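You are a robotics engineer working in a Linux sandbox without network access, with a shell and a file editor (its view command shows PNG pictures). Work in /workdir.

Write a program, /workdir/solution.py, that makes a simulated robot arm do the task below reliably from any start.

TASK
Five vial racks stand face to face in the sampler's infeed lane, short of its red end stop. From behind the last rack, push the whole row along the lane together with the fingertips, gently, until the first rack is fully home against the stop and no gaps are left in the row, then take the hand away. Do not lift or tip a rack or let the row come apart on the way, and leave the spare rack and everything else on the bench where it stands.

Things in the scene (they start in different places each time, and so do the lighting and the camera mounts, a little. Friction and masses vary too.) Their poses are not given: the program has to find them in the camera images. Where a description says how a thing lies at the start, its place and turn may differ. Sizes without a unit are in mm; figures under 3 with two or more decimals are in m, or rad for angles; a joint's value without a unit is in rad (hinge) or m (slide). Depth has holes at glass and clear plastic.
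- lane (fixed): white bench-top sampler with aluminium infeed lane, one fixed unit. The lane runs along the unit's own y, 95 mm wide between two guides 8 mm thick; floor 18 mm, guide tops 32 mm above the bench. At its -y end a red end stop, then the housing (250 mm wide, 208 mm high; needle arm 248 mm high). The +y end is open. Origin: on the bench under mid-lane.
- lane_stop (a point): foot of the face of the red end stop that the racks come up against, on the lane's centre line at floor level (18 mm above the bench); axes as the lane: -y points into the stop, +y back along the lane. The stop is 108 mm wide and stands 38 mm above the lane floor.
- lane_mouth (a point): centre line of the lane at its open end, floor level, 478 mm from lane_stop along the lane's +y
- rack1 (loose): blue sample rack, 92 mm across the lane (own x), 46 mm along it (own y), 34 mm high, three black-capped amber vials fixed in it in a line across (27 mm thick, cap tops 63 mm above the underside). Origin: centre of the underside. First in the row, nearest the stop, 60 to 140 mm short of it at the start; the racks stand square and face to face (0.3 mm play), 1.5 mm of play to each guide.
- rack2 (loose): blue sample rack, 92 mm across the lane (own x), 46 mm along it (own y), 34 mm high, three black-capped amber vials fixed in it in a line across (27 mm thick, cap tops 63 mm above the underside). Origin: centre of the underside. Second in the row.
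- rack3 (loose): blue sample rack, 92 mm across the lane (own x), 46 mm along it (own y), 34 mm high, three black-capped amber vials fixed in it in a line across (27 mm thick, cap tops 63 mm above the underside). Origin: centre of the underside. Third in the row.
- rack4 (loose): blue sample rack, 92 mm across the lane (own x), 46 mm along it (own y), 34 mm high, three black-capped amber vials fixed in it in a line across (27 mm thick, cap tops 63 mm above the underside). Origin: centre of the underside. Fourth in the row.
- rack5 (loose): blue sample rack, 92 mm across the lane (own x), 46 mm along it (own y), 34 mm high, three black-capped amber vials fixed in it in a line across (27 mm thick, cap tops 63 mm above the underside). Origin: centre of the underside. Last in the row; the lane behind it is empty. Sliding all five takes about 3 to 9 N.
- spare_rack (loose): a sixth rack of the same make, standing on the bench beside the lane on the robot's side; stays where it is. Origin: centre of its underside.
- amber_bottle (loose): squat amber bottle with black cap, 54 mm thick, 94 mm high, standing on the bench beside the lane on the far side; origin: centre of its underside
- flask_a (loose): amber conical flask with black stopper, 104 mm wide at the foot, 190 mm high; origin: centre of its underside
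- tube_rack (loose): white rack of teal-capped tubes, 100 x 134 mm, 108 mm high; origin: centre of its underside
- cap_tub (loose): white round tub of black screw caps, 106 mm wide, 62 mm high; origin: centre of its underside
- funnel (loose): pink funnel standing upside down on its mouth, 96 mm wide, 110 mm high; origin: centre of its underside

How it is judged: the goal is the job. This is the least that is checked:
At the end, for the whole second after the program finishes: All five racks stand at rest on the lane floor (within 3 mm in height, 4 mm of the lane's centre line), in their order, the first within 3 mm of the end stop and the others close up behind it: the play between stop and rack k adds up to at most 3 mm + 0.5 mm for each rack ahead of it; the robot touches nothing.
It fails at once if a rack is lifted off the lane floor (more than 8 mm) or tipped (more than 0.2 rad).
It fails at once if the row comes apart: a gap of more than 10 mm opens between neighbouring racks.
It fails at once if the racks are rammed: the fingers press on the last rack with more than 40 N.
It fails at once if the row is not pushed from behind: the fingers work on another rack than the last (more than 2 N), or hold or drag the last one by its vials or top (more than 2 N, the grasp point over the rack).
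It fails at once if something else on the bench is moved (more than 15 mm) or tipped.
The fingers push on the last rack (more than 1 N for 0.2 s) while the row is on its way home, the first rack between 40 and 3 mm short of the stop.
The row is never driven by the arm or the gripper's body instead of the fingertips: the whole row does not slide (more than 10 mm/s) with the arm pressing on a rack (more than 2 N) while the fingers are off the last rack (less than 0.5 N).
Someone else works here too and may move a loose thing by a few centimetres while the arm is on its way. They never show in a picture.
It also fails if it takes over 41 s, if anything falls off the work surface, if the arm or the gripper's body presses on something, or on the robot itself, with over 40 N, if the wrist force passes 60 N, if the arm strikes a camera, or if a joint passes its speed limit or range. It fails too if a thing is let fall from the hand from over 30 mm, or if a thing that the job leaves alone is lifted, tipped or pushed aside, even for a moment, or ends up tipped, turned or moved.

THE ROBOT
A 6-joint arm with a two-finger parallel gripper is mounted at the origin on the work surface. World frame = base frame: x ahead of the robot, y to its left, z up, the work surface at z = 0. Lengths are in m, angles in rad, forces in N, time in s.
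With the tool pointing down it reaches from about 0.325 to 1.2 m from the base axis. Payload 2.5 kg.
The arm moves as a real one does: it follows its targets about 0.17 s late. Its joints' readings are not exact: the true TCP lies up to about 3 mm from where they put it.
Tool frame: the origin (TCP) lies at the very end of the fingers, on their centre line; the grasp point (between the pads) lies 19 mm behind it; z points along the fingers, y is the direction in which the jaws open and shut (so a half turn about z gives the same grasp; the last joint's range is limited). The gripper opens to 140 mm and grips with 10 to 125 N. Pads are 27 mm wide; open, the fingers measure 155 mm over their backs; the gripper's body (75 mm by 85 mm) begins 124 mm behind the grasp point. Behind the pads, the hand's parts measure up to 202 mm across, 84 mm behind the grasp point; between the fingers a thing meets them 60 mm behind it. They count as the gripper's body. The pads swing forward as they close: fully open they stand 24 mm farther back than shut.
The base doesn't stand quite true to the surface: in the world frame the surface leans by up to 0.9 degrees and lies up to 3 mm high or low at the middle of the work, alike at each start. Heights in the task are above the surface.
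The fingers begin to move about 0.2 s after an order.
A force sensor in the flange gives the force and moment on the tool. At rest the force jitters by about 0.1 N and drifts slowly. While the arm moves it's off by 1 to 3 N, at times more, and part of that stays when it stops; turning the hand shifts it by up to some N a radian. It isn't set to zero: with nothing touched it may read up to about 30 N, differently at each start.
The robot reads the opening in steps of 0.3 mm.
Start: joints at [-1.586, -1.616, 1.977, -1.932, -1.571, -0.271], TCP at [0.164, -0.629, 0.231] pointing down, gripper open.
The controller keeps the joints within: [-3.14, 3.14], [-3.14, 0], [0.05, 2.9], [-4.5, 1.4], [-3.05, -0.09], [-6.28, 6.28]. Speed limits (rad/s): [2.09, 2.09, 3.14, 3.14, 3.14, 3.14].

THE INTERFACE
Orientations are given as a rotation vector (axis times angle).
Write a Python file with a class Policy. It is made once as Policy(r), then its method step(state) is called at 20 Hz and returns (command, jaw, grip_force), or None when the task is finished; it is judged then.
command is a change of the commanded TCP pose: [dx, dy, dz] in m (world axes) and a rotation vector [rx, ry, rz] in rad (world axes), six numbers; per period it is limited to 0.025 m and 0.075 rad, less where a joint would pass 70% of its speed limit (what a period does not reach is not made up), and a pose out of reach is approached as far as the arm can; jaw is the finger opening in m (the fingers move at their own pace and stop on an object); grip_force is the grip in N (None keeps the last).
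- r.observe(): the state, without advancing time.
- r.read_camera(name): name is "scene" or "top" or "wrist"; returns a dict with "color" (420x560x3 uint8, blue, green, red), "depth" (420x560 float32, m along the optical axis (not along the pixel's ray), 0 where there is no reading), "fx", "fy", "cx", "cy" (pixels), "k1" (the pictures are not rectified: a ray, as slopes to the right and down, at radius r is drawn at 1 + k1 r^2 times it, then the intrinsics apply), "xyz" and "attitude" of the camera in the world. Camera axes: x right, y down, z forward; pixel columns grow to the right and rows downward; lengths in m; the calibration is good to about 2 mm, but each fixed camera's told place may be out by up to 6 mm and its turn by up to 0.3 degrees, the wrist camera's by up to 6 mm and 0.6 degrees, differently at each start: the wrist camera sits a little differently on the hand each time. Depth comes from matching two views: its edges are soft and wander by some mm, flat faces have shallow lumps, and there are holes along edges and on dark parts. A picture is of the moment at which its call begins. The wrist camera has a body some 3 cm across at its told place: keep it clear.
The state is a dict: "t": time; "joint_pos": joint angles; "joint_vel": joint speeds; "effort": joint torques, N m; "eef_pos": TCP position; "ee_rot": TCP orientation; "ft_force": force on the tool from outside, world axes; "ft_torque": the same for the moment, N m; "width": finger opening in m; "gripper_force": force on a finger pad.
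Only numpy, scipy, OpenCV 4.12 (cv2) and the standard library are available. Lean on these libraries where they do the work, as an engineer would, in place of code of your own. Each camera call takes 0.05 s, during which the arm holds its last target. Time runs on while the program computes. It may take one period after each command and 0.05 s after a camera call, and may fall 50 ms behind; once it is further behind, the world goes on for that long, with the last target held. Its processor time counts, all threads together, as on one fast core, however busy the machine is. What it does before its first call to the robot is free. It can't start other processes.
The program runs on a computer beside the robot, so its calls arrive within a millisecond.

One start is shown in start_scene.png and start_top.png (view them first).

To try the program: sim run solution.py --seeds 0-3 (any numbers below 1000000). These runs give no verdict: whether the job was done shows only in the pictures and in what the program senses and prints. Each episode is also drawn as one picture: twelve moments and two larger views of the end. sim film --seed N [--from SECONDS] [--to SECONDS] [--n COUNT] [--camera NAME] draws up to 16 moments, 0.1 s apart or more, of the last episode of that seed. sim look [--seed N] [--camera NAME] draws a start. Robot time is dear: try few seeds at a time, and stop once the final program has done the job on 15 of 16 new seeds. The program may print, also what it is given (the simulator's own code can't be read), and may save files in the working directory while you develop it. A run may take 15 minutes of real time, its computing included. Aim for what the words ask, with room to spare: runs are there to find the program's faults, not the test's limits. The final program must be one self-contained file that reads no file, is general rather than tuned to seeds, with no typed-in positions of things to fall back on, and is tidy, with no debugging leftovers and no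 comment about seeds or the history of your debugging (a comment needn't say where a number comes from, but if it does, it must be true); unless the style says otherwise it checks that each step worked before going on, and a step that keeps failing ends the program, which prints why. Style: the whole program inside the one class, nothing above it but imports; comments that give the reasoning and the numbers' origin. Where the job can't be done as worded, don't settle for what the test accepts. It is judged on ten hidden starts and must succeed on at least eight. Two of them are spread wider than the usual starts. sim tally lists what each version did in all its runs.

View /workdir/start_scene.png

View /workdir/start_top.png

```bash
cd /workdir; ls -la; sim --help; python3 -c "import matplotlib; print('mpl')"; nproc
```

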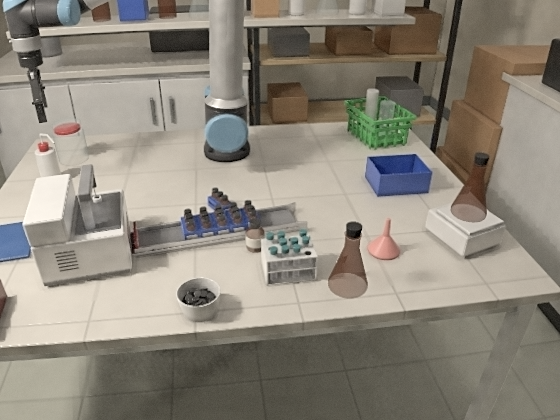

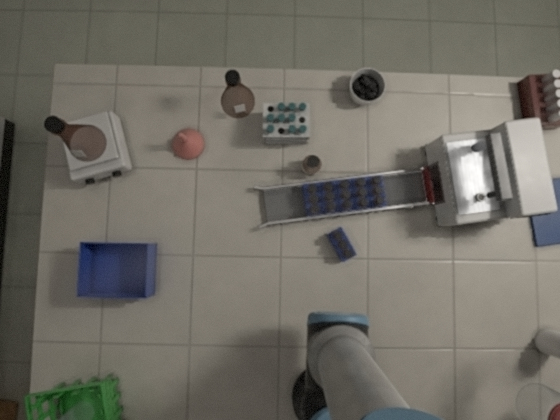

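```text
total 600
drwxr-xr-x  3 agent agent   4096 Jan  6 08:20 .
drwxr-xr-x 23 root  root    4096 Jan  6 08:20 ..
drwxr-xr-x  2 agent agent   4096 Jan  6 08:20 pics
-rw-r--r--  1 agent agent 320705 Jan  1  1970 start_scene.png
-rw-r--r--  1 agent agent 278231 Jan  1  1970 start_top.png
usage: sim [-h] {run,look,film,tally} ...

positional arguments:
  {run,look,film,tally}

options:
  -h, --help            show this help message and exit
4
Traceback (most recent call last):
  File "<string>", line 1, in <module>
    import matplotlib; print('mpl')
    ^^^^^^^^^^^^^^^^^
ModuleNotFoundError: No module named 'matplotlib'
```

```bash
cd /workdir; sim run --help; sim look --help; sim film --help; for s in 1 2 3; do sim look --seed $s; done; ls pics
```

```text
usage: sim run [-h] [--seeds SEEDS] [--film] program

positional arguments:
  program

options:
  -h, --help     show this help message and exit
  --seeds SEEDS
  --film
usage: sim look [-h] [--seed SEED] [--camera CAMERA]

options:
  -h, --help       show this help message and exit
  --seed SEED
  --camera CAMERA
usage: sim film [-h] [--seed SEED] [--from START] [--to STOP] [--n N]
                [--camera CAMERA]

options:
  -h, --help       show this help message and exit
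  --seed SEED
  --from START
  --to STOP
  --n N
  --camera CAMERA
picture: /workdir/pics/look_1.png
picture: /workdir/pics/look_2.png
picture: /workdir/pics/look_3.png
look_1.png
look_2.png
look_3.png
```

View /workdir/pics/look_1.png

View /workdir/pics/look_2.png

View /workdir/pics/look_3.png

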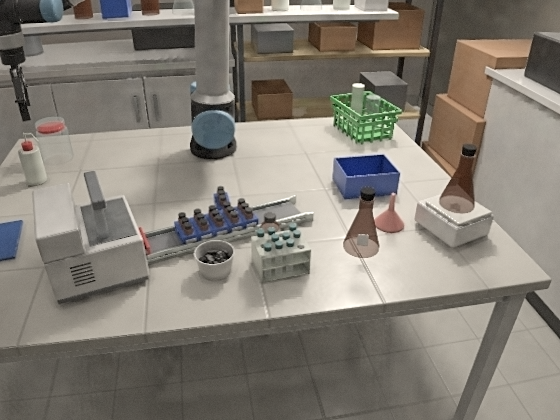

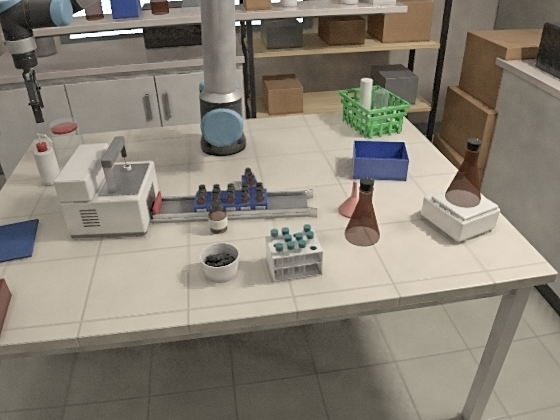

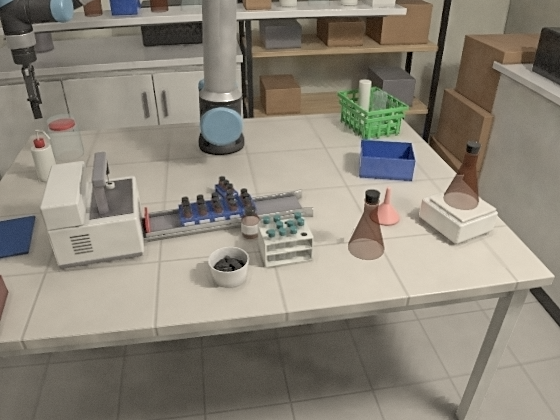

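```bash
cd /workdir; mkdir -p data; cat > probe0.py <<'E'
import numpy as np, pickle, time
class Policy:
    def __init__(s,r):
        s.r=r
    def step(s,st):
        d={n:s.r.read_camera(n) for n in ('scene','top','wrist')}
        d['st']=st
        pickle.dump(d,open('/workdir/data/p0_%d.pkl'%time.time_ns(),'wb'))
        print(st)
        for n in ('scene','top','wrist'): print(n,{k:v for k,v in d[n].items() if k not in('color','depth')})
        return None
E
sim run probe0.py --seeds 0-1; ls data
```

```text
seed 0: ran (1.45 s)
  peaks (forces smoothed over 0.04 s; joint_speed as a share of its limit): {'wrist_N': 0.04, 'joint_speed': 0.0}
  printed:
    {'t': 0.0, 'joint_pos': array([-1.58600494, -1.61630255,  1.97740914, -1.93189819, -1.57079926,
           -0.27101258]), 'joint_vel': array([ 1.70537456e-03, -6.38995867e-04, -2.34122791e-03, -1.49279011e-03,
           -1.98539881e-03,  3.70972953e-05]), 'effort': array([-6.89562355e-01, -3.98957613e+01, -4.47585659e+01, -4.28708646e+00,
           -3.05555480e-02,  4.56108554e-03]), 'eef_pos': array([ 0.16445423, -0.62886053,  0.23120902]), 'ee_rot': array([-2.48664717e+00,  1.91994207e+00,  8.13284518e-06]), 'ft_force': array([ 2.85670769,  5.23795974, -8.75746666]), 'ft_torque': array([ 0.18130726, -0.01252365,  0.05222808]), 'gripper_force': 0.0, 'width': 0.13984000000000002}
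    scene {'fx': 472.837218482279, 'fy': 472.837218482279, 'cx': 275.8532028032799, 'cy': 209.7782998392508, 'k1': -0.1007268710750094, 'xyz': array([ 1.75780057, -0.04349743,  0.86547338]), 'attitude': array([-1.72626782, -1.48684409,  0.77667254])}
    top {'fx': 400.36018985651606, 'fy': 400.36018985651606, 'cx': 278.2392295516775, 'cy': 203.51318206347173, 'k1': -0.03420999990456064, 'xyz': array([0.42941909, 0.13571982, 1.17640224]), 'attitude': array([-2.14997616,  2.16595041, -0.13190113])}
    wrist {'fx': 394.37317509946837, 'fy': 394.37317509946837, 'cx': 280.89568331925256, 'cy': 210.77650931714663, 'k1': -0.06017716766842899, 'xyz': array([ 0.16131122, -0.70839983,  0.45551799]), 'attitude': array([ 0.39499152, -3.06707587, -0.35498787])}
seed 1: ran (1.45 s)
  peaks (forces smoothed over 0.04 s; joint_speed as a share of its limit): {'wrist_N': 0.04, 'joint_speed': 0.0}
  printed:
    {'t': 0.0, 'joint_pos': array([-1.58599901, -1.61629712,  1.97740087, -1.9319041 , -1.57079759,
           -0.27099689]), 'joint_vel': array([-0.00021276,  0.00071315, -0.00193212, -0.00045381,  0.00335217,
            0.00245734]), 'effort': array([-6.87101635e-01, -3.99106412e+01, -4.47529497e+01, -4.28540128e+00,
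           -1.80162629e-02,  1.05891783e-02]), 'eef_pos': array([ 0.16445846, -0.62886662,  0.23121173]), 'ee_rot': array([ 2.48663625e+00, -1.91995301e+00,  2.20236503e-06]), 'ft_force': array([ 0.71022292, -5.17362335, -2.26309112]), 'ft_torque': array([ 0.01697464, -0.00116892,  0.01663593]), 'gripper_force': 0.0, 'width': 0.13984000000000002}
    scene {'fx': 472.837218482279, 'fy': 472.837218482279, 'cx': 275.8532028032799, 'cy': 209.7782998392508, 'k1': -0.1007268710750094, 'xyz': array([ 1.76155087, -0.06706637,  0.82864417]), 'attitude': array([-1.72373562, -1.45496195,  0.77630372])}
    top {'fx': 400.36018985651606, 'fy': 400.36018985651606, 'cx': 278.2392295516775, 'cy': 203.51318206347173, 'k1': -0.03420999990456064, 'xyz': array([0.41070268, 0.14591431, 1.19786575]), 'attitude': array([-2.12964264,  2.17414508, -0.13710514])}
    wrist {'fx': 394.37317509946837, 'fy': 394.37317509946837, 'cx': 280.89568331925256, 'cy': 210.77650931714663, 'k1': -0.06017716766842899, 'xyz': array([ 0.16130856, -0.70840028,  0.45551592]), 'attitude': array([ 0.39499152, -3.06707587, -0.35498787])}
2 run
p0_1799223719724091890.pkl
p0_1799223720201472542.pkl
```

```bash
cd /workdir; cat > util.py <<'E'
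import numpy as np, cv2, pickle, glob
from scipy.spatial.transform import Rotation as R
def cloud(c):
    v,u=np.mgrid[:420,:560]
    K=np.array([[c['fx'],0,c['cx']],[0,c['fy'],c['cy']],[0,0,1]])
    xy=cv2.undistortPoints(np.stack([u,v],-1).reshape(-1,1,2).astype(np.float32),K,np.array([c['k1'],0,0,0])).reshape(420,560,2)
    rays=np.dstack([xy,np.ones((420,560))])@R.from_rotvec(c['attitude']).as_matrix().T
    return c['xyz']+rays*c['depth'][...,None]
def zimg(c,lo=-.01,hi=.1):
    z=cloud(c)[...,2]
    im=cv2.applyColorMap(np.clip((z-lo)/(hi-lo)*255,0,255).astype(np.uint8),cv2.COLORMAP_TURBO)
    im[c['depth']==0]=0
    return im
E
python3 - <<'E'
from util import *
fs=sorted(glob.glob('data/p0*'))
d=pickle.load(open(fs[0],'rb'))
c=d['top']
a=np.vstack([cv2.resize(x[130:280,230:480],None,fx=4,fy=4,interpolation=cv2.INTER_NEAREST) for x in (c['color'],zimg(c))])
cv2.imwrite('pics/a.png',a)
cv2.imwrite('pics/b.png',np.vstack([np.hstack([d[n]['color'],zimg(d[n],hi=.3)]) for n in ('scene','top','wrist')]))
st=d['st'];Rt=R.from_rotvec(st['ee_rot']);print(Rt.as_matrix(),Rt.inv().apply(d['wrist']['xyz']-st['eef_pos']),(Rt.inv()*R.from_rotvec(d['wrist']['attitude'])).as_matrix())
E
```

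View /workdir/pics/a.png

View /workdir/pics/b.png

```text
[[ 2.53013853e-01 -9.67462656e-01 -1.32112055e-06]
 [-9.67462656e-01 -2.53013853e-01 -4.00524194e-06]
 [ 3.54066020e-06  2.29151649e-06 -1.00000000e+00]] [ 0.07614967  0.02317104 -0.22430386] [[ 3.08346895e-04 -9.73575405e-01 -2.28365575e-01]
 [ 9.99999833e-01  4.11799811e-04 -4.05364619e-04]
 [ 4.88693924e-04 -2.28365412e-01  9.73575369e-01]]
```

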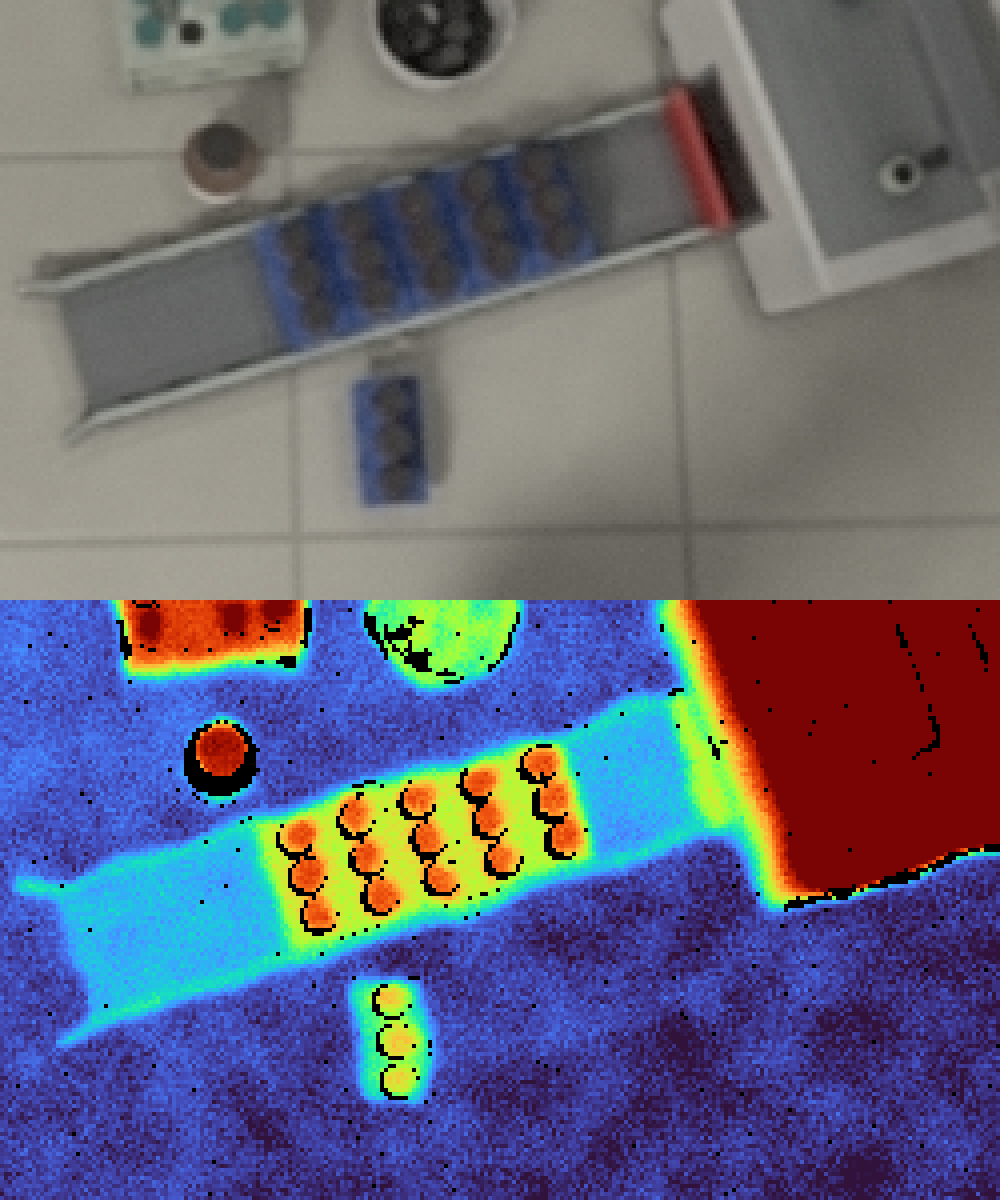

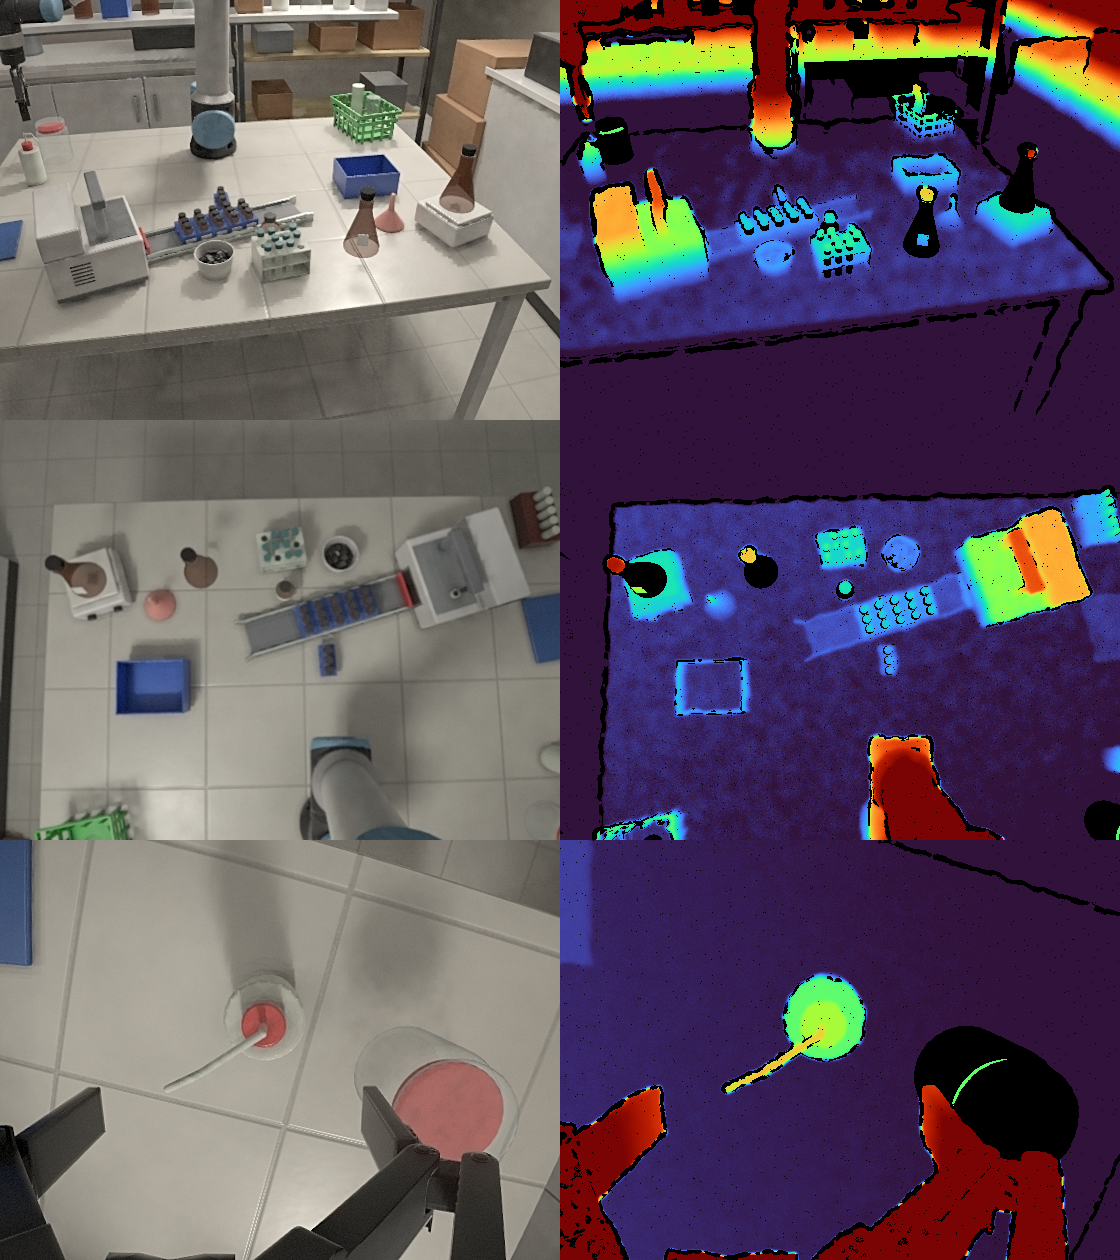

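```bash
cd /workdir; cat > probe1.py <<'E'
import numpy as np, pickle, time, cv2
from scipy.spatial.transform import Rotation as R
def cloud(c):
    v,u=np.mgrid[:420,:560]
    K=np.array([[c['fx'],0,c['cx']],[0,c['fy'],c['cy']],[0,0,1]])
    xy=cv2.undistortPoints(np.stack([u,v],-1).reshape(-1,1,2).astype(np.float32),K,np.array([c['k1'],0,0,0])).reshape(420,560,2)
    rays=np.dstack([xy,np.ones((420,560))])@R.from_rotvec(c['attitude']).as_matrix().T
    return c['xyz']+rays*c['depth'][...,None]
class Policy:
    def __init__(s,r):
        s.r=r; s.g=s.run(); s.jaw=.14; s.log=[]
    def step(s,st):
        s.st=st; s.log.append(st)
        c=next(s.g,None)
        return None if c is None else (c,s.jaw,40)
    def move(s,p,rot,T):
        n=int(T*20); d=np.r_[p-s.p,(rot*s.rot.inv()).as_rotvec()]
        u=np.linspace(0,1,n+1); u=u*u*(3-2*u)
        for k in np.diff(u): yield d*k
        s.p=np.array(p);s.rot=rot
    def wait(s,n):
        for _ in range(n): yield np.zeros(6)
    def run(s):
        s.p=s.st['eef_pos'].copy(); s.rot=R.from_rotvec(s.st['ee_rot'])
        D={}
        c=D['top']=s.r.read_camera('top'); D['scene']=s.r.read_camera('scene')
        P=cloud(c); h=cv2.cvtColor(c['color'],cv2.COLOR_BGR2HSV)
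        m=((h[...,0]>100)&(h[...,0]<130)&(h[...,1]>70)&(abs(P[...,2]-.055)<.015)).astype(np.uint8)
        n,l=cv2.connectedComponents(cv2.morphologyEx(m,cv2.MORPH_CLOSE,np.ones((5,5))))
        best=None
        for i in range(1,n):
            q=P[(l==i)&(m>0)][:,:2]
            if len(q)<100: continue
            cc,sz,a=cv2.minAreaRect(q.astype(np.float32)); a=np.radians(a)+(np.pi/2 if sz[0]<sz[1] else 0)
            e=abs(max(sz)-.23)+abs(min(sz)-.092); print(cc,sz,a,e)
            if best is None or e<best[0]: best=(e,np.array(cc),np.array([np.cos(a),np.sin(a)]))
        e,cc,f=best
        if e>.04: return
        if f[1]>0: f=-f
        f=np.r_[f,0]; cc=np.r_[cc,0]; z=np.array([0,0,1.])
        rot=R.from_matrix(np.c_[f,np.cross(-z,f),-z]); side=np.cross(-z,f)
        rot=rot*R.from_rotvec([0,np.radians(8),0])
        print(rot.as_matrix())
        yield from s.move(s.p+z*.11,s.rot,.8)
        yield from s.move(cc+f*.0+z*.34-side*.023,rot,3.2)
        yield from s.wait(8); D['w1']=s.r.read_camera('wrist'); D['s1']=s.st; D['top1']=s.r.read_camera('top')
        s.jaw=0
        yield from s.move(cc-f*.165+z*.12,rot,2)
        yield from s.wait(10); D['w2']=s.r.read_camera('wrist'); D['s2']=s.st; D['top2']=s.r.read_camera('top');D['scene2']=s.r.read_camera('scene')
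        print(s.p-s.st['eef_pos'])
        D['log']=s.log
        pickle.dump(D,open('/workdir/data/p1_%d.pkl'%time.time_ns(),'wb'))
E
sim run probe1.py --seeds 2-3; python3 - <<'E'
from util import *
fs=sorted(glob.glob('data/p1*'))
for i,f in enumerate(fs):
    d=pickle.load(open(f,'rb'))
    cv2.imwrite('pics/b%d.png'%i,np.vstack([np.hstack([d[n]['color'],zimg(d[n])]) for n in ('w1','w2')]+[np.hstack([d['top2']['color'],d['scene2']['color']])]))
E
```

View /workdir/pics/b0.png

View /workdir/pics/b1.png

```text
seed 2: ran (1.4 s)
  peaks (forces smoothed over 0.04 s; joint_speed as a share of its limit): {'wrist_N': 0.04, 'joint_speed': 0.0}
  printed:
    (0.5094208121299744, 0.10715755820274353) (0.013342582620680332, 0.08674724400043488) 3.0845631893746184 0.2219101733788848
    (0.5053809285163879, 0.06844773888587952) (0.027564894407987595, 0.09151481091976166) 3.0175138478741292 0.20292029467225076
    (0.5010183453559875, 0.022306270897388458) (0.026348061859607697, 0.0904410183429718) 3.0340386292800163 0.2052109197974205
    (0.495843768119812, -0.023938696831464767) (0.028879251331090927, 0.09122581034898758) 2.9891292111857926 0.2018949383199215
    (0.49061596393585205, -0.06904400140047073) (0.027144942432641983, 0.09140466898679733) 3.0581042844705175 0.2034503885805607
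    (0.32338815927505493, 0.5616154074668884) (0.19037333130836487, 0.14789879322052002) 1.261404119787159 0.09552546191215516
    (0.3202020525932312, 0.4694119989871979) (0.14512552320957184, 0.06180722266435623) 0.15307352267546753 0.11506725412607194
seed 3: ran (1.4 s)
  peaks (forces smoothed over 0.04 s; joint_speed as a share of its limit): {'wrist_N': 0.04, 'joint_speed': 0.0}
  printed:
    (0.5577352046966553, -0.1167631447315216) (0.09139209985733032, 0.03000534139573574) 0.10644171346861298 0.20060255874693395
    (0.5517619848251343, -0.07135331630706787) (0.08804458379745483, 0.028972968459129333) 0.1087416027412486 0.20498244774341584
    (0.5425403118133545, 0.020847326144576073) (0.09140623360872269, 0.027905238792300224) 0.1303276552198041 0.2026885275989771
    (0.5488051176071167, -0.02491145208477974) (0.08938949555158615, 0.02781377173960209) 0.14041699939767727 0.20479673270881177
    (0.5378580093383789, 0.06013265624642372) (0.08948712795972824, 0.013471734710037708) 0.1029722304242418 0.21904113733023406
    (0.3094768524169922, 0.5904461145401001) (0.2005198448896408, 0.15490855276584625) 1.2572364058392396 0.09238870787620546
2 run
```

```text
The path /workdir/pics/b0.png does not exist. Please provide a valid path.
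```

```text
The path /workdir/pics/b1.png does not exist. Please provide a valid path.
```

```bash
cd /workdir; sed -i 's/np.ones((5,5))/np.ones((11,11))/' probe1.py; sim run probe1.py --seeds 2-3; python3 - <<'E'
from util import *
fs=sorted(glob.glob('data/p1*'))
for i,f in enumerate(fs):
    d=pickle.load(open(f,'rb'))
    cv2.imwrite('pics/b%d.png'%i,np.vstack([np.hstack([d[n]['color'],zimg(d[n])]) for n in ('w1','w2')]+[np.hstack([d['top2']['color'],d['scene2']['color']])]))
E
```

View /workdir/pics/b0.png

View /workdir/pics/b1.png

```text
seed 2: ran (8.55 s)
  peaks (forces smoothed over 0.04 s; joint_speed as a share of its limit): {'wrist_N': 1.1, 'joint_speed': 0.38}
  printed:
    (0.4978470802307129, -0.0023458898067474365) (0.23474138975143433, 0.09161021560430527) 1.4641901215170792 0.005131174147129047
    (0.32296326756477356, 0.5578351020812988) (0.20149029791355133, 0.15272051095962524) 1.3148548281294854 0.08923021304607393
    [[-0.10536887 -0.99432294 -0.01480863]
     [-0.98464626  0.10640439 -0.13838301]
     [ 0.1391731   0.         -0.99026807]]
    [ 7.60420666e-06  1.61261502e-05 -1.20518473e-05]
seed 3: ran (8.55 s)
  peaks (forces smoothed over 0.04 s; joint_speed as a share of its limit): {'wrist_N': 1.1, 'joint_speed': 0.35}
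  printed:
    (0.5502511858940125, -0.047946035861968994) (0.0913873165845871, 0.23115554451942444) 1.6789346320030798 0.0017682279348373298
    (0.30989301204681396, 0.5905216932296753) (0.20068562030792236, 0.1549079269170761) 1.2520491006679833 0.09222230660915376
    [[ 0.10687732 -0.99415875  0.01502063]
     [-0.98448366 -0.10792767 -0.13836016]
     [ 0.1391731   0.         -0.99026807]]
    [ 1.28224544e-05  1.20718958e-05 -3.92687328e-06]
seed 2 drawn, picture: /workdir/pics/film_6_2.png
seed 3 drawn, picture: /workdir/pics/film_6_3.png
2 run
```

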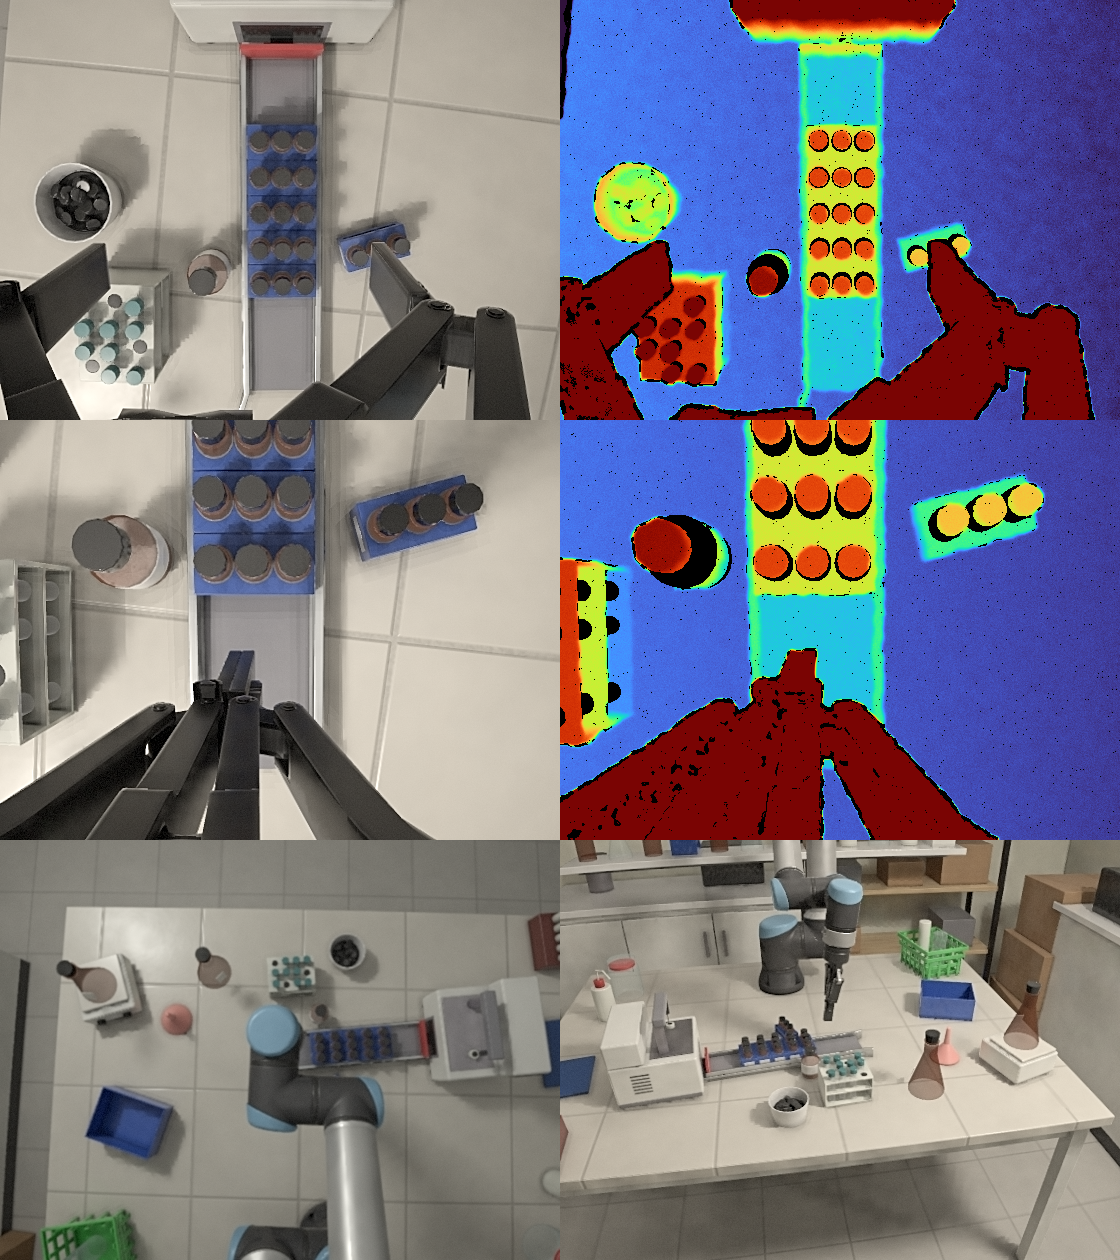

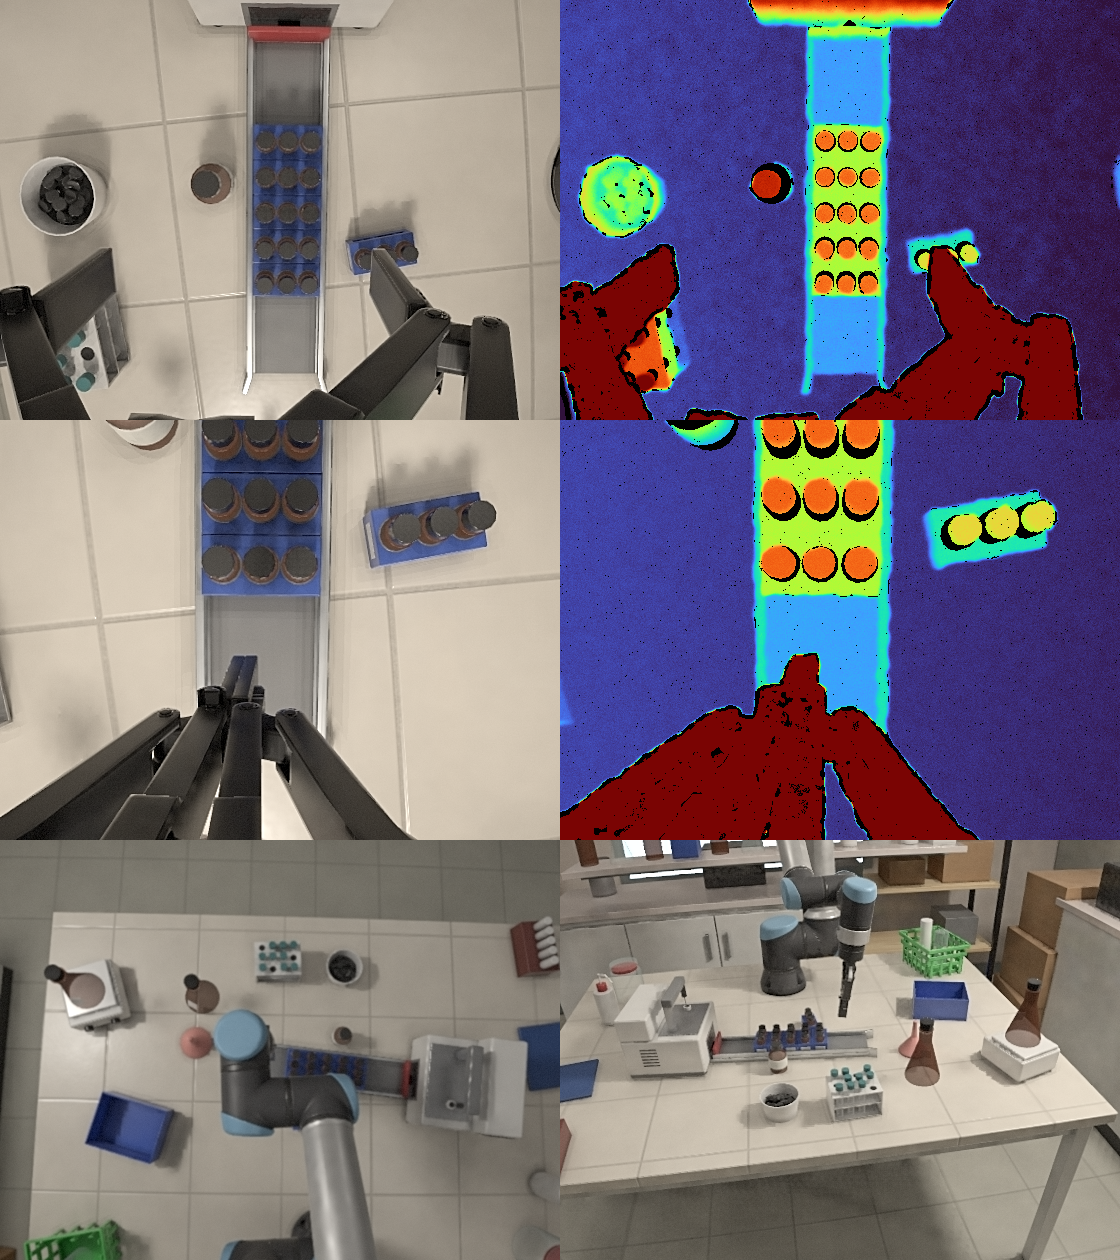

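```bash
cd /workdir; cat > solution.py <<'E'
from types import SimpleNamespace

import cv2
import numpy as np
from scipy import ndimage
from scipy.spatial.transform import Rotation


class Policy:
    """Pushes the row of five racks along the lane until it is home against the stop.

    A fixed camera finds the lane and the wrist camera measures it from above. The shut
    fingertips go down into the empty lane behind the last rack and push. The cameras
    place the stop to some millimetres only, so the last stretch is a creep that ends
    on a rise in force. The hand then leaves and a picture confirms the result.

    The job is a generator that yields one command per period. Units: m, rad, N, s.
    """

    PERIOD = 0.05
    UP = np.array([0.0, 0.0, 1.0])

    # Sizes from the task. Heights are above the bench.
    ROW_LENGTH = 5 * 0.046
    ROW_WIDTH = 0.092
    FLOOR = 0.018
    RACK_TOP = FLOOR + 0.034
    STOP_TOP = FLOOR + 0.038
    HALF_PAD = 0.027 / 2
    JAW_OPEN = 0.140

    # The tips lead by this tilt, so that they touch the rack and nothing higher up
    # on the hand can touch the vials.
    TILT = np.radians(8)
    # Half way up the rack's face: 17 mm to spare both to the floor and to the top edge.
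    PUSH_HEIGHT = (FLOOR + RACK_TOP) / 2
    # The fingers clear the vial caps (81 mm) and the tube rack (108 mm) at this height.
    HOVER_HEIGHT = 0.12
    # Clears the needle arm (248 mm), and the wrist camera sees the whole lane from here.
    SURVEY_HEIGHT = 0.34
    # Room left between fingers and last rack on the way down. With the 27 mm pad this
    # fits the shortest stretch of empty lane, 478 - 230 - 140 = 108 mm.
    STANDOFF = 0.04
    # The push pauses this far short of home for a picture: about twice the worst error
    # of the survey (6 mm mount, 0.6 degrees over 0.5 m, 3 mm arm).
    PAUSE_SHORT = 0.028
    # After that picture the mount's offset cancels and about 4 mm of doubt remain.
    CREEP_ZONE = 0.008

    TRAVEL_SPEED = 0.30
    LANDING_SPEED = 0.06
    PUSH_SPEED = 0.025
    # The arm runs on for 0.17 s and a period after a stop order: 0.55 mm at this speed.
    CREEP_SPEED = 0.0025
    TURN_SPEED = 0.7

    # Forces are changes from a reading at rest; motion alone shifts them by up to 3 N.
    BUMP_FORCE = 10.0
    JAM_FORCE = 18.0  # twice the 9 N that the heaviest row needs; 40 N is ramming
    SEAT_FORCE = 6.0  # rise above the sliding force that means the row is on the stop
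    GRIP_FORCE = 20.0

    # Allowed distance from home in the last picture: the 3 mm asked of the first rack.
    HOME_TOLERANCE = 0.003
    # A second push takes about 16 s of the 41 s allowed.
    LAST_RETRY_TIME = 24.0

    def __init__(self, r):
        self.robot = r
        self.state = None
        self.pos = self.rot = None  # the commanded TCP pose
        self.jaw = self.JAW_OPEN
        self.job = self._job()

    def step(self, state):
        self.state = state
        try:
            command = next(self.job, None)
        except RuntimeError as error:
            print(f"Gave up at {state['t']:.1f} s: {error}")
            return None
        return None if command is None else (command, self.jaw, self.GRIP_FORCE)

    # ------------------------------------------------------------------ the job

    def _job(self):
        self._adopt_measured_pose()
        lane = yield from self._measure(self._find_lane, "top")
        # Straight up first, since the way across leads over the sampler's housing.
        rise = max(0.0, self.SURVEY_HEIGHT - self.pos[2])
        yield from self._move(self.pos + rise * self.UP, self.TRAVEL_SPEED)
        lane = yield from self._survey(lane)

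        for _ in range(2):
            trouble = yield from self._push_home(lane)
            lane = yield from self._survey(lane)
            short = lane.rear - self.ROW_LENGTH
            if trouble is None and short < self.HOME_TOLERANCE:
                print(f"The row is home: seated by force, {short * 1e3:+.1f} mm by camera.")
                return
            trouble = trouble or f"the row is still {short * 1e3:.1f} mm short of home"
            print(f"The push did not work: {trouble}.")
            if self.state["t"] > self.LAST_RETRY_TIME:
                break
        raise RuntimeError(trouble)

    def _survey(self, lane):
        """Measure the lane from above the row, looking between the open fingers."""
        self.jaw = self.JAW_OPEN
        middle = lane.rear - self.ROW_LENGTH / 2
        # The wrist camera sits some 23 mm to one side of the fingers; it is the camera
        # that belongs over the centre line, or a finger would hide part of the lane.
        spot = self._lane_point(lane, middle, self.SURVEY_HEIGHT) - 0.023 * lane.side
        yield from self._travel(spot, self._hand_rotation(lane))
        return (yield from self._measure(self._find_lane, "wrist"))

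    def _push_home(self, lane):
        """Land behind the row, push it and leave. Returns what went wrong, or None."""
        self.jaw = 0.0
        behind = self.HALF_PAD + self.STANDOFF
        hover = self._lane_point(lane, lane.rear + behind, self.HOVER_HEIGHT)
        yield from self._travel(hover, self._hand_rotation(lane))
        if self.state["width"] > 0.01:
            raise RuntimeError("the fingers did not shut")

        # This closer look is the more exact, and shows if the row was moved meanwhile.
        end = yield from self._measure(self._find_row_end, lane)
        lane.stop = lane.stop + end.offset * lane.side
        lane.bench = end.bench
        start = end.rear + behind
        yield from self._move(self._lane_point(lane, start, self.HOVER_HEIGHT), self.LANDING_SPEED)

        trouble = None
        try:
            yield from self._move(self._lane_point(lane, start, self.PUSH_HEIGHT), self.LANDING_SPEED)
            yield from self._push(lane, end.rear)
        except RuntimeError as error:
            trouble = str(error)

        # Back off before rising, so that the tips do not drag the last rack upwards.
        yield from self._glide(self.pos + 0.015 * lane.back, self.PUSH_SPEED)
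        yield from self._move(self.pos + self.HOVER_HEIGHT * self.UP, self.TRAVEL_SPEED / 2)
        return trouble

    def _push(self, lane, rear):
        """Slide the row from where its rear face is now onto the stop."""
        yield from self._settle()
        zero = self.state["ft_force"].copy()
        forces = []

        def jammed():
            force = self.state["ft_force"] - zero
            forces.append(force @ lane.back)
            return np.linalg.norm(force) > self.JAM_FORCE

        def advance(to):
            goal = self._lane_point(lane, to, self.PUSH_HEIGHT)
            if not (yield from self._glide(goal, self.PUSH_SPEED, halt=jammed)):
                raise RuntimeError("the row jammed on its way")

        # "tip" and "home" are distances of the TCP from the stop.
        home = self.ROW_LENGTH + self.HALF_PAD
        tip = home + self.PAUSE_SHORT
        yield from advance(tip)
        yield from self._settle()
        if rear + self.HALF_PAD > tip + 0.015:
            # The fingers are on the rack, so the picture tells how far they have to go.
            end = yield from self._measure(self._find_row_end, lane)
            home = tip - (end.rear - self.ROW_LENGTH)
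            if abs(tip - home - self.PAUSE_SHORT) > 0.015:
                raise RuntimeError("the row did not move with the fingers")
            zone = self.CREEP_ZONE
        else:
            # A row that began nearly home may not be touched yet: allow the full doubt.
            zone = self.PAUSE_SHORT / 2
        yield from advance(home + zone)

        # Friction differs from start to start, so the stop is felt as a rise above the
        # force of the last half second's sliding.
        seated = max(np.median(forces[-10:]), 3.0) + self.SEAT_FORCE
        goal = self._lane_point(lane, home - zone, self.PUSH_HEIGHT)
        if (yield from self._glide(goal, self.CREEP_SPEED, halt=lambda: jammed() or forces[-1] > seated)):
            raise RuntimeError("the stop was not felt where it was seen")

    # ------------------------------------------------------------------ motion

    def _lane_point(self, lane, distance, height):
        """The point over the centre line this far from the stop and above the bench."""
        point = lane.stop + distance * lane.back
        point[2] = lane.bench @ [point[0], point[1], 1.0] + height
        return point

    def _hand_rotation(self, lane):
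        """Fingers down, jaws across the lane, wrist camera (tool +x) towards the stop."""
        upright = Rotation.from_matrix(np.column_stack([-lane.back, lane.side, -self.UP]))
        return upright * Rotation.from_rotvec([0.0, self.TILT, 0.0])

    def _adopt_measured_pose(self):
        self.pos = np.array(self.state["eef_pos"])
        self.rot = Rotation.from_rotvec(self.state["ee_rot"])

    def _glide(self, goal, speed, rot=None, halt=None):
        """Command a straight line. Returns False if halt() cut it short."""
        shift = goal - self.pos
        turn = np.zeros(3) if rot is None else (rot * self.rot.inv()).as_rotvec()
        duration = max(np.linalg.norm(shift) / speed, np.linalg.norm(turn) / self.TURN_SPEED)
        # A steady speed smoothed into ramps, longer for fast moves: the force reading
        # suffers from jolts, and a jolt could also send the row on ahead of the fingers.
        ramp = np.ones(int(np.clip(speed / 0.006, 1, 10)))
        shares = np.convolve(np.ones(int(duration / self.PERIOD) + 1), ramp)
        for share in shares / shares.sum():
            if halt is not None and halt():
                # Take back the target's lead, or the arm would go on pressing.
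                lead = self.pos - self.state["eef_pos"]
                lead *= min(1.0, 0.02 / max(np.linalg.norm(lead), 1e-9))  # one period's limit
                self.pos = self.pos - lead
                yield np.r_[-lead, np.zeros(3)]
                return False
            self.pos = self.pos + share * shift
            self.rot = Rotation.from_rotvec(share * turn) * self.rot
            yield np.r_[shift, turn] * share
        return True

    def _move(self, goal, speed, rot=None):
        """A move during which the hand should touch nothing."""
        zero = self.state["ft_force"].copy()

        def bumped():
            return np.linalg.norm(self.state["ft_force"] - zero) > self.BUMP_FORCE

        if not (yield from self._glide(goal, speed, rot, bumped)):
            raise RuntimeError("the hand met something in its way")

    def _travel(self, goal, rot):
        """Go to a pose and come to rest, making up what the controller may have cut."""
        for _ in range(3):
            yield from self._move(goal, self.TRAVEL_SPEED, rot)
            yield from self._settle()
            self._adopt_measured_pose()
            if np.linalg.norm(goal - self.pos) < 0.003 and (rot * self.rot.inv()).magnitude() < 0.01:
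                return
        raise RuntimeError("the arm cannot reach its place over the lane")

    def _settle(self):
        """Wait out the arm's lag, then until it is still, for a second at most."""
        for period in range(20):
            yield np.zeros(6)
            if period >= 5 and np.abs(self.state["joint_vel"]).max() < 0.01:
                return

    # ------------------------------------------------------------------ seeing

    def _measure(self, finder, argument):
        """Run a finder, on a fresh picture each time, until it finds what it looks for."""
        for tries_left in (2, 1, 0):
            try:
                return finder(argument)
            except RuntimeError:
                if not tries_left:
                    raise
            yield np.zeros(6)

    def _look(self, camera):
        """One picture as the bench's plane and the world points of rack tops and of red."""
        shot = self.robot.read_camera(camera)
        rows, cols = np.nonzero(shot["depth"] > 0)
        matrix = np.array([[shot["fx"], 0, shot["cx"]], [0, shot["fy"], shot["cy"]], [0, 0, 1]])
        attitude = Rotation.from_rotvec(shot["attitude"])

        def world(which):
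            pixels = np.column_stack([cols[which], rows[which]]).astype(float)
            if not len(pixels):
                return np.empty((0, 3))
            slopes = cv2.undistortPoints(pixels[:, None], matrix, np.array([shot["k1"], 0, 0, 0]))
            rays = np.column_stack([slopes[:, 0], np.ones(len(pixels))])
            return shot["xyz"] + attitude.apply(rays * shot["depth"][rows[which], cols[which], None])

        def height(points):
            return points[:, 2] - points[:, :2] @ bench[:2] - bench[2]

        # The bench leans a little and fills most of each picture. It is fitted as
        # z = a x + b y + c in a narrowing band, which sheds the lane's floor.
        sample = world(slice(None, None, 37))
        bench = np.zeros(3)
        for band in (0.02, 0.01, 0.006, 0.004):
            flat = sample[np.abs(height(sample)) < band]
            if len(flat) < 200:
                raise RuntimeError(f"the {camera} camera does not see the bench")
            bench = np.linalg.lstsq(np.c_[flat[:, :2], np.ones(len(flat))], flat[:, 2], rcond=None)[0]

        # Hue and saturation hold up under changing light (OpenCV: blue 120, red 0 or 180).
        hue, saturation, _ = cv2.cvtColor(shot["color"], cv2.COLOR_BGR2HSV)[rows, cols].T
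        blue = world((hue > 100) & (hue < 135) & (saturation > 70))
        red = world(((hue < 8) | (hue > 170)) & (saturation > 100))
        # The spare rack's top is 18 mm lower than the row's, so the height rules it out.
        return SimpleNamespace(bench=bench,
                               tops=blue[np.abs(height(blue) - self.RACK_TOP) < 0.009],
                               red=red[np.abs(height(red) - self.STOP_TOP) < 0.012])

    def _find_lane(self, camera):
        """The stop, the lane's axes and the distance from the stop to the row's rear face."""
        view = self._look(camera)
        middle, axis, length = self._find_row(view.tops[:, :2])

        # The stop is a thin red bar across the whole lane, beyond one end of the row.
        # The pink funnel may stand in line too, but it is narrower at that height.
        for ahead in (axis, -axis):
            along = (view.red[:, :2] - middle) @ ahead
            across = (view.red[:, :2] - middle) @ [-ahead[1], ahead[0]]
            bar = (along > length / 2 - 0.006) & (along < length / 2 + 0.25) & (np.abs(across) < 0.045)
            if not bar.any():
                continue
            bar &= np.abs(along - np.median(along[bar])) < 0.015
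            if np.histogram(across[bar], bins=9, range=(-0.045, 0.045))[0].all():
                face = np.percentile(along[bar], 10)
                back = np.r_[-ahead, 0.0]
                return SimpleNamespace(stop=np.r_[middle + face * ahead, 0.0], back=back,
                                       side=np.cross(self.UP, back), bench=view.bench,
                                       rear=face + length / 2)
        raise RuntimeError(f"the {camera} camera shows no red stop in line with the row")

    def _find_row(self, tops):
        """Centre, long axis and length of the row among the blue points at its height."""
        if len(tops) < 200:
            raise RuntimeError("no racks in sight")
        # Other blue things reach this height too, so first find where a box of the row's
        # size covers the most blue area.
        cell = 0.004
        cells = np.unique(np.round(tops / cell), axis=0)
        box = np.array([self.ROW_LENGTH, self.ROW_WIDTH])
        best = (0.0, None, None)
        for angle in np.radians(np.arange(0, 180, 3)):
            axes = np.array([[np.cos(angle), np.sin(angle)], [-np.sin(angle), np.cos(angle)]])
            index = np.round(cells @ axes.T).astype(int)
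            corner = index.min(axis=0)
            grid = np.zeros(index.max(axis=0) - corner + 1)
            np.add.at(grid, tuple((index - corner).T), 1)
            cover = ndimage.uniform_filter(grid, np.round(box / cell).astype(int), mode="constant")
            if cover.max() > best[0]:
                best = (cover.max(), corner + np.unravel_index(cover.argmax(), cover.shape), axes)
        _, centre, axes = best

        inside = (np.abs(tops @ axes.T - centre * cell) < box / 2 + 0.01).all(axis=1)
        middle, size, degrees = cv2.minAreaRect(tops[inside].astype(np.float32))
        if np.abs(sorted(size, reverse=True) - box).max() > 0.015:
            raise RuntimeError("nothing blue has the size of the row")
        angle = np.radians(degrees if size[0] > size[1] else degrees + 90)
        return np.array(middle), np.array([np.cos(angle), np.sin(angle)]), max(size)

    def _find_row_end(self, lane):
        """From close by: the rear face's distance from the stop and its offset sideways."""
        view = self._look("wrist")
        along = (view.tops - lane.stop) @ lane.back
        across = (view.tops - lane.stop) @ lane.side
        row = (np.abs(across) < self.ROW_WIDTH / 2 + 0.012) & (along > 0) & (along < lane.rear + 0.06)
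        if row.sum() < 500:
            raise RuntimeError("the last rack is not in sight")
        # Percentiles in place of extremes, against stray pixels.
        left, right = np.percentile(across[row], [0.5, 99.5])
        if abs(right - left - self.ROW_WIDTH) > 0.01:
            raise RuntimeError("the last rack is not seen in its full width")
        return SimpleNamespace(rear=np.percentile(along[row], 99.5), offset=(left + right) / 2,
                               bench=view.bench)
E
cat > off.py <<'E'
from util import *
import time
from solution import Policy
np.set_printoptions(precision=4,suppress=True)
class Rb:
    def read_camera(s,n): return s.c
rb=Rb(); p=Policy(rb)
for f in sorted(glob.glob('data/p[01]*')):
    d=pickle.load(open(f,'rb'));print(f)
    for k in ('top','scene','w1'):
        if k in d:
            rb.c=d[k];t=time.process_time()
            try: L=p._find_lane(k); print(k,L.stop,L.back,round(L.rear,4),L.bench,p._find_row(p._look(k).tops[:,:2])[2],round(time.process_time()-t,2))
            except RuntimeError as e: print(k,e)
    if 'w2' in d: rb.c=d['w2'];print(p._find_row_end(L))
E
python3 off.py
```

```text
data/p0_1799223719724091890.pkl
top [ 0.6563 -0.2175  0.    ] [-0.2852  0.9585  0.    ] 0.3196 [ 0.0124  0.0068 -0.0088] 0.230701744556427 0.07
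scene the scene camera shows no red stop in line with the row
data/p0_1799223720201472542.pkl
top [ 0.4432 -0.2213  0.    ] [0.1505 0.9886 0.    ] 0.3645 [ 0.0138  0.0044 -0.004 ] 0.23164625465869904 0.05
scene nothing blue has the size of the row
data/p1_1799223842894539219.pkl
top [ 0.572  -0.2578  0.    ] [-0.1055  0.9944  0.    ] 0.3265 [ 0.0148  0.     -0.0081] 0.23107367753982544 0.05
scene nothing blue has the size of the row
w1 [ 0.571  -0.2509  0.    ] [-0.1055  0.9944  0.    ] 0.3255 [ 0.0169  0.0034 -0.0077] 0.23157793283462524 0.03
namespace(rear=np.float64(0.32335442163867245), offset=np.float64(0.0016392118047986425), bench=array([ 0.0177,  0.0028, -0.0083]))
data/p1_1799223843142548774.pkl
top [ 0.4726 -0.2325  0.    ] [0.1091 0.994  0.    ] 0.3447 [0.0173 0.0031 0.0004] 0.22913067042827606 0.05
scene the scene camera shows no red stop in line with the row
w1 [ 0.4634 -0.2287  0.    ] [0.1168 0.9932 0.    ] 0.3509 [ 0.0086 -0.0001 -0.0098] 0.23302756249904633 0.03
namespace(rear=np.float64(0.34853156523278295), offset=np.float64(0.0009106013563902095), bench=array([ 0.0093, -0.0014, -0.009 ]))
```

```bash
cd /workdir; python3 - <<'E'
from util import *
np.set_printoptions(precision=1,suppress=True)
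for f in sorted(glob.glob('data/p1*')):
    d=pickle.load(open(f,'rb'));c=d['w2'];s=d['s2']
    P=cloud(c)[c['depth']>0]
    q=R.from_rotvec(s['ee_rot']).inv().apply(P-s['eef_pos'])*1e3
    q=q[(np.abs(q[:,0])<40)&(np.abs(q[:,1])<30)&(q[:,2]<20)&(q[:,2]>-90)]
    print(s['width'])
    for z in range(-90,20,5):
        k=q[(q[:,2]>z)&(q[:,2]<=z+5)]
        if len(k): print(z,len(k),np.percentile(k[:,0],[10,50,90]),np.percentile(k[:,1],[2,50,98]))
    L=d['log'];F=np.array([x['ft_force'] for x in L]);print(np.abs(F-F[0]).max(0), np.abs(L[-1]['joint_vel']).max())
E
```

```text
0.0
-90 1743 [-4.9  4.5 12.1] [-28.6   8.5  28. ]
-85 1026 [-2.1 11.3 12.7] [-27.9   4.7  28.2]
-80 659 [ 3.  11.6 14.4] [-24.3  -1.   23.6]
-75 597 [ 6.8 13.6 18.5] [-22.8  -3.4  22.3]
-70 238 [ 6.6 11.6 14.7] [-22.5   1.3  24.1]
-65 170 [ 5.6 13.3 14.3] [-22.5   3.1  23. ]
-60 140 [ 6.6 13.3 13.8] [-16.1   4.8  20.5]
-55 167 [ 6.4 13.  13.5] [-12.5   6.1  20.8]
-50 170 [ 4.4 12.6 13.4] [-28.8   5.5  12.7]
-45 142 [ 6.7 12.8 13.5] [-19.8   3.2  12.7]
-40 111 [ 4.7 13.  13.6] [-19.9   3.   12.2]
-35 97 [ 4.9 12.8 13.5] [-21.8   2.1  12.1]
-30 85 [-2.1 12.7 13.4] [-6.6  3.3 12. ]
-25 82 [ 2.  12.8 13.4] [-7.   2.5 11.8]
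-20 88 [ 5.3 12.7 13.4] [-8.1  2.8  7.7]
-15 63 [ 9.4 12.7 13.4] [-8.8  1.3  7.9]
-10 41 [ 0.  12.  13.1] [-14.7   1.5   7.8]
-5 26 [-0.3 10.8 11.5] [-10.8   2.6   9.1]
0 22 [-2.   5.7 10.6] [-12.2   1.9   6.8]
5 8 [-5.2  5.   8.6] [-13.7  -8.6   5.7]
10 13 [-1.8  5.3  7.4] [-12.6  -3.3   6.8]
15 6 [-1.7  4.   6.8] [-12.3  -4.1   6.4]
[2.6 3.1 2.6] 0.0026748061791440248
0.0
-90 1113 [-10.6   6.3   7.5] [-28.5  -0.9  27.6]
-85 1863 [-9.3  0.2  7.3] [-28.2  10.1  27.1]
-80 797 [-4.8  6.8  7.7] [-27.5   0.5  28.5]
-75 666 [-1.   7.2 12. ] [-23.3  -2.3  25.4]
-70 384 [ 1.2  8.1 13.9] [-21.8  -1.4  21.4]
-65 234 [ 3.   8.  10.9] [-20.7   2.6  16.9]
-60 156 [0.5 8.7 9.8] [-20.6   4.6  20.9]
-55 178 [-0.1  8.5  9.5] [-11.2   6.7  19.4]
-50 186 [0.1 8.7 9.5] [-10.6   6.9  19.8]
-45 152 [2.2 8.6 9.4] [-7.3  6.4 14.3]
-40 131 [2.1 8.6 9.3] [-4.6  5.9 14.1]
-35 106 [0.9 8.6 9.1] [-5.9  4.1 17.5]
-30 102 [0.7 8.5 9. ] [-6.5  2.9 14. ]
-25 96 [1.9 8.5 8.9] [-6.8  3.3 13.2]
-20 93 [3.7 8.6 9. ] [-6.9  3.3 11.8]
-15 92 [-1.7  8.6  9.1] [-6.3  3.8 13. ]
-10 66 [1.2 8.7 9.2] [-6.2  3.1 12.9]
-5 37 [-7.4  7.7  8.7] [-8.5  3.  12.9]
0 18 [-28.1   4.1   7.3] [-7.2  7.8 15.5]
5 20 [-11.3   5.9   6.4] [-8.4  2.6 11.2]
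10 8 [-22.9 -12.3   4.9] [-3.6  7.6 16.4]
15 2 [-6.5 -2.5  1.6] [-7.1  0.1  7.3]
[2.2 2.3 2.1] 0.002173545608114604
```

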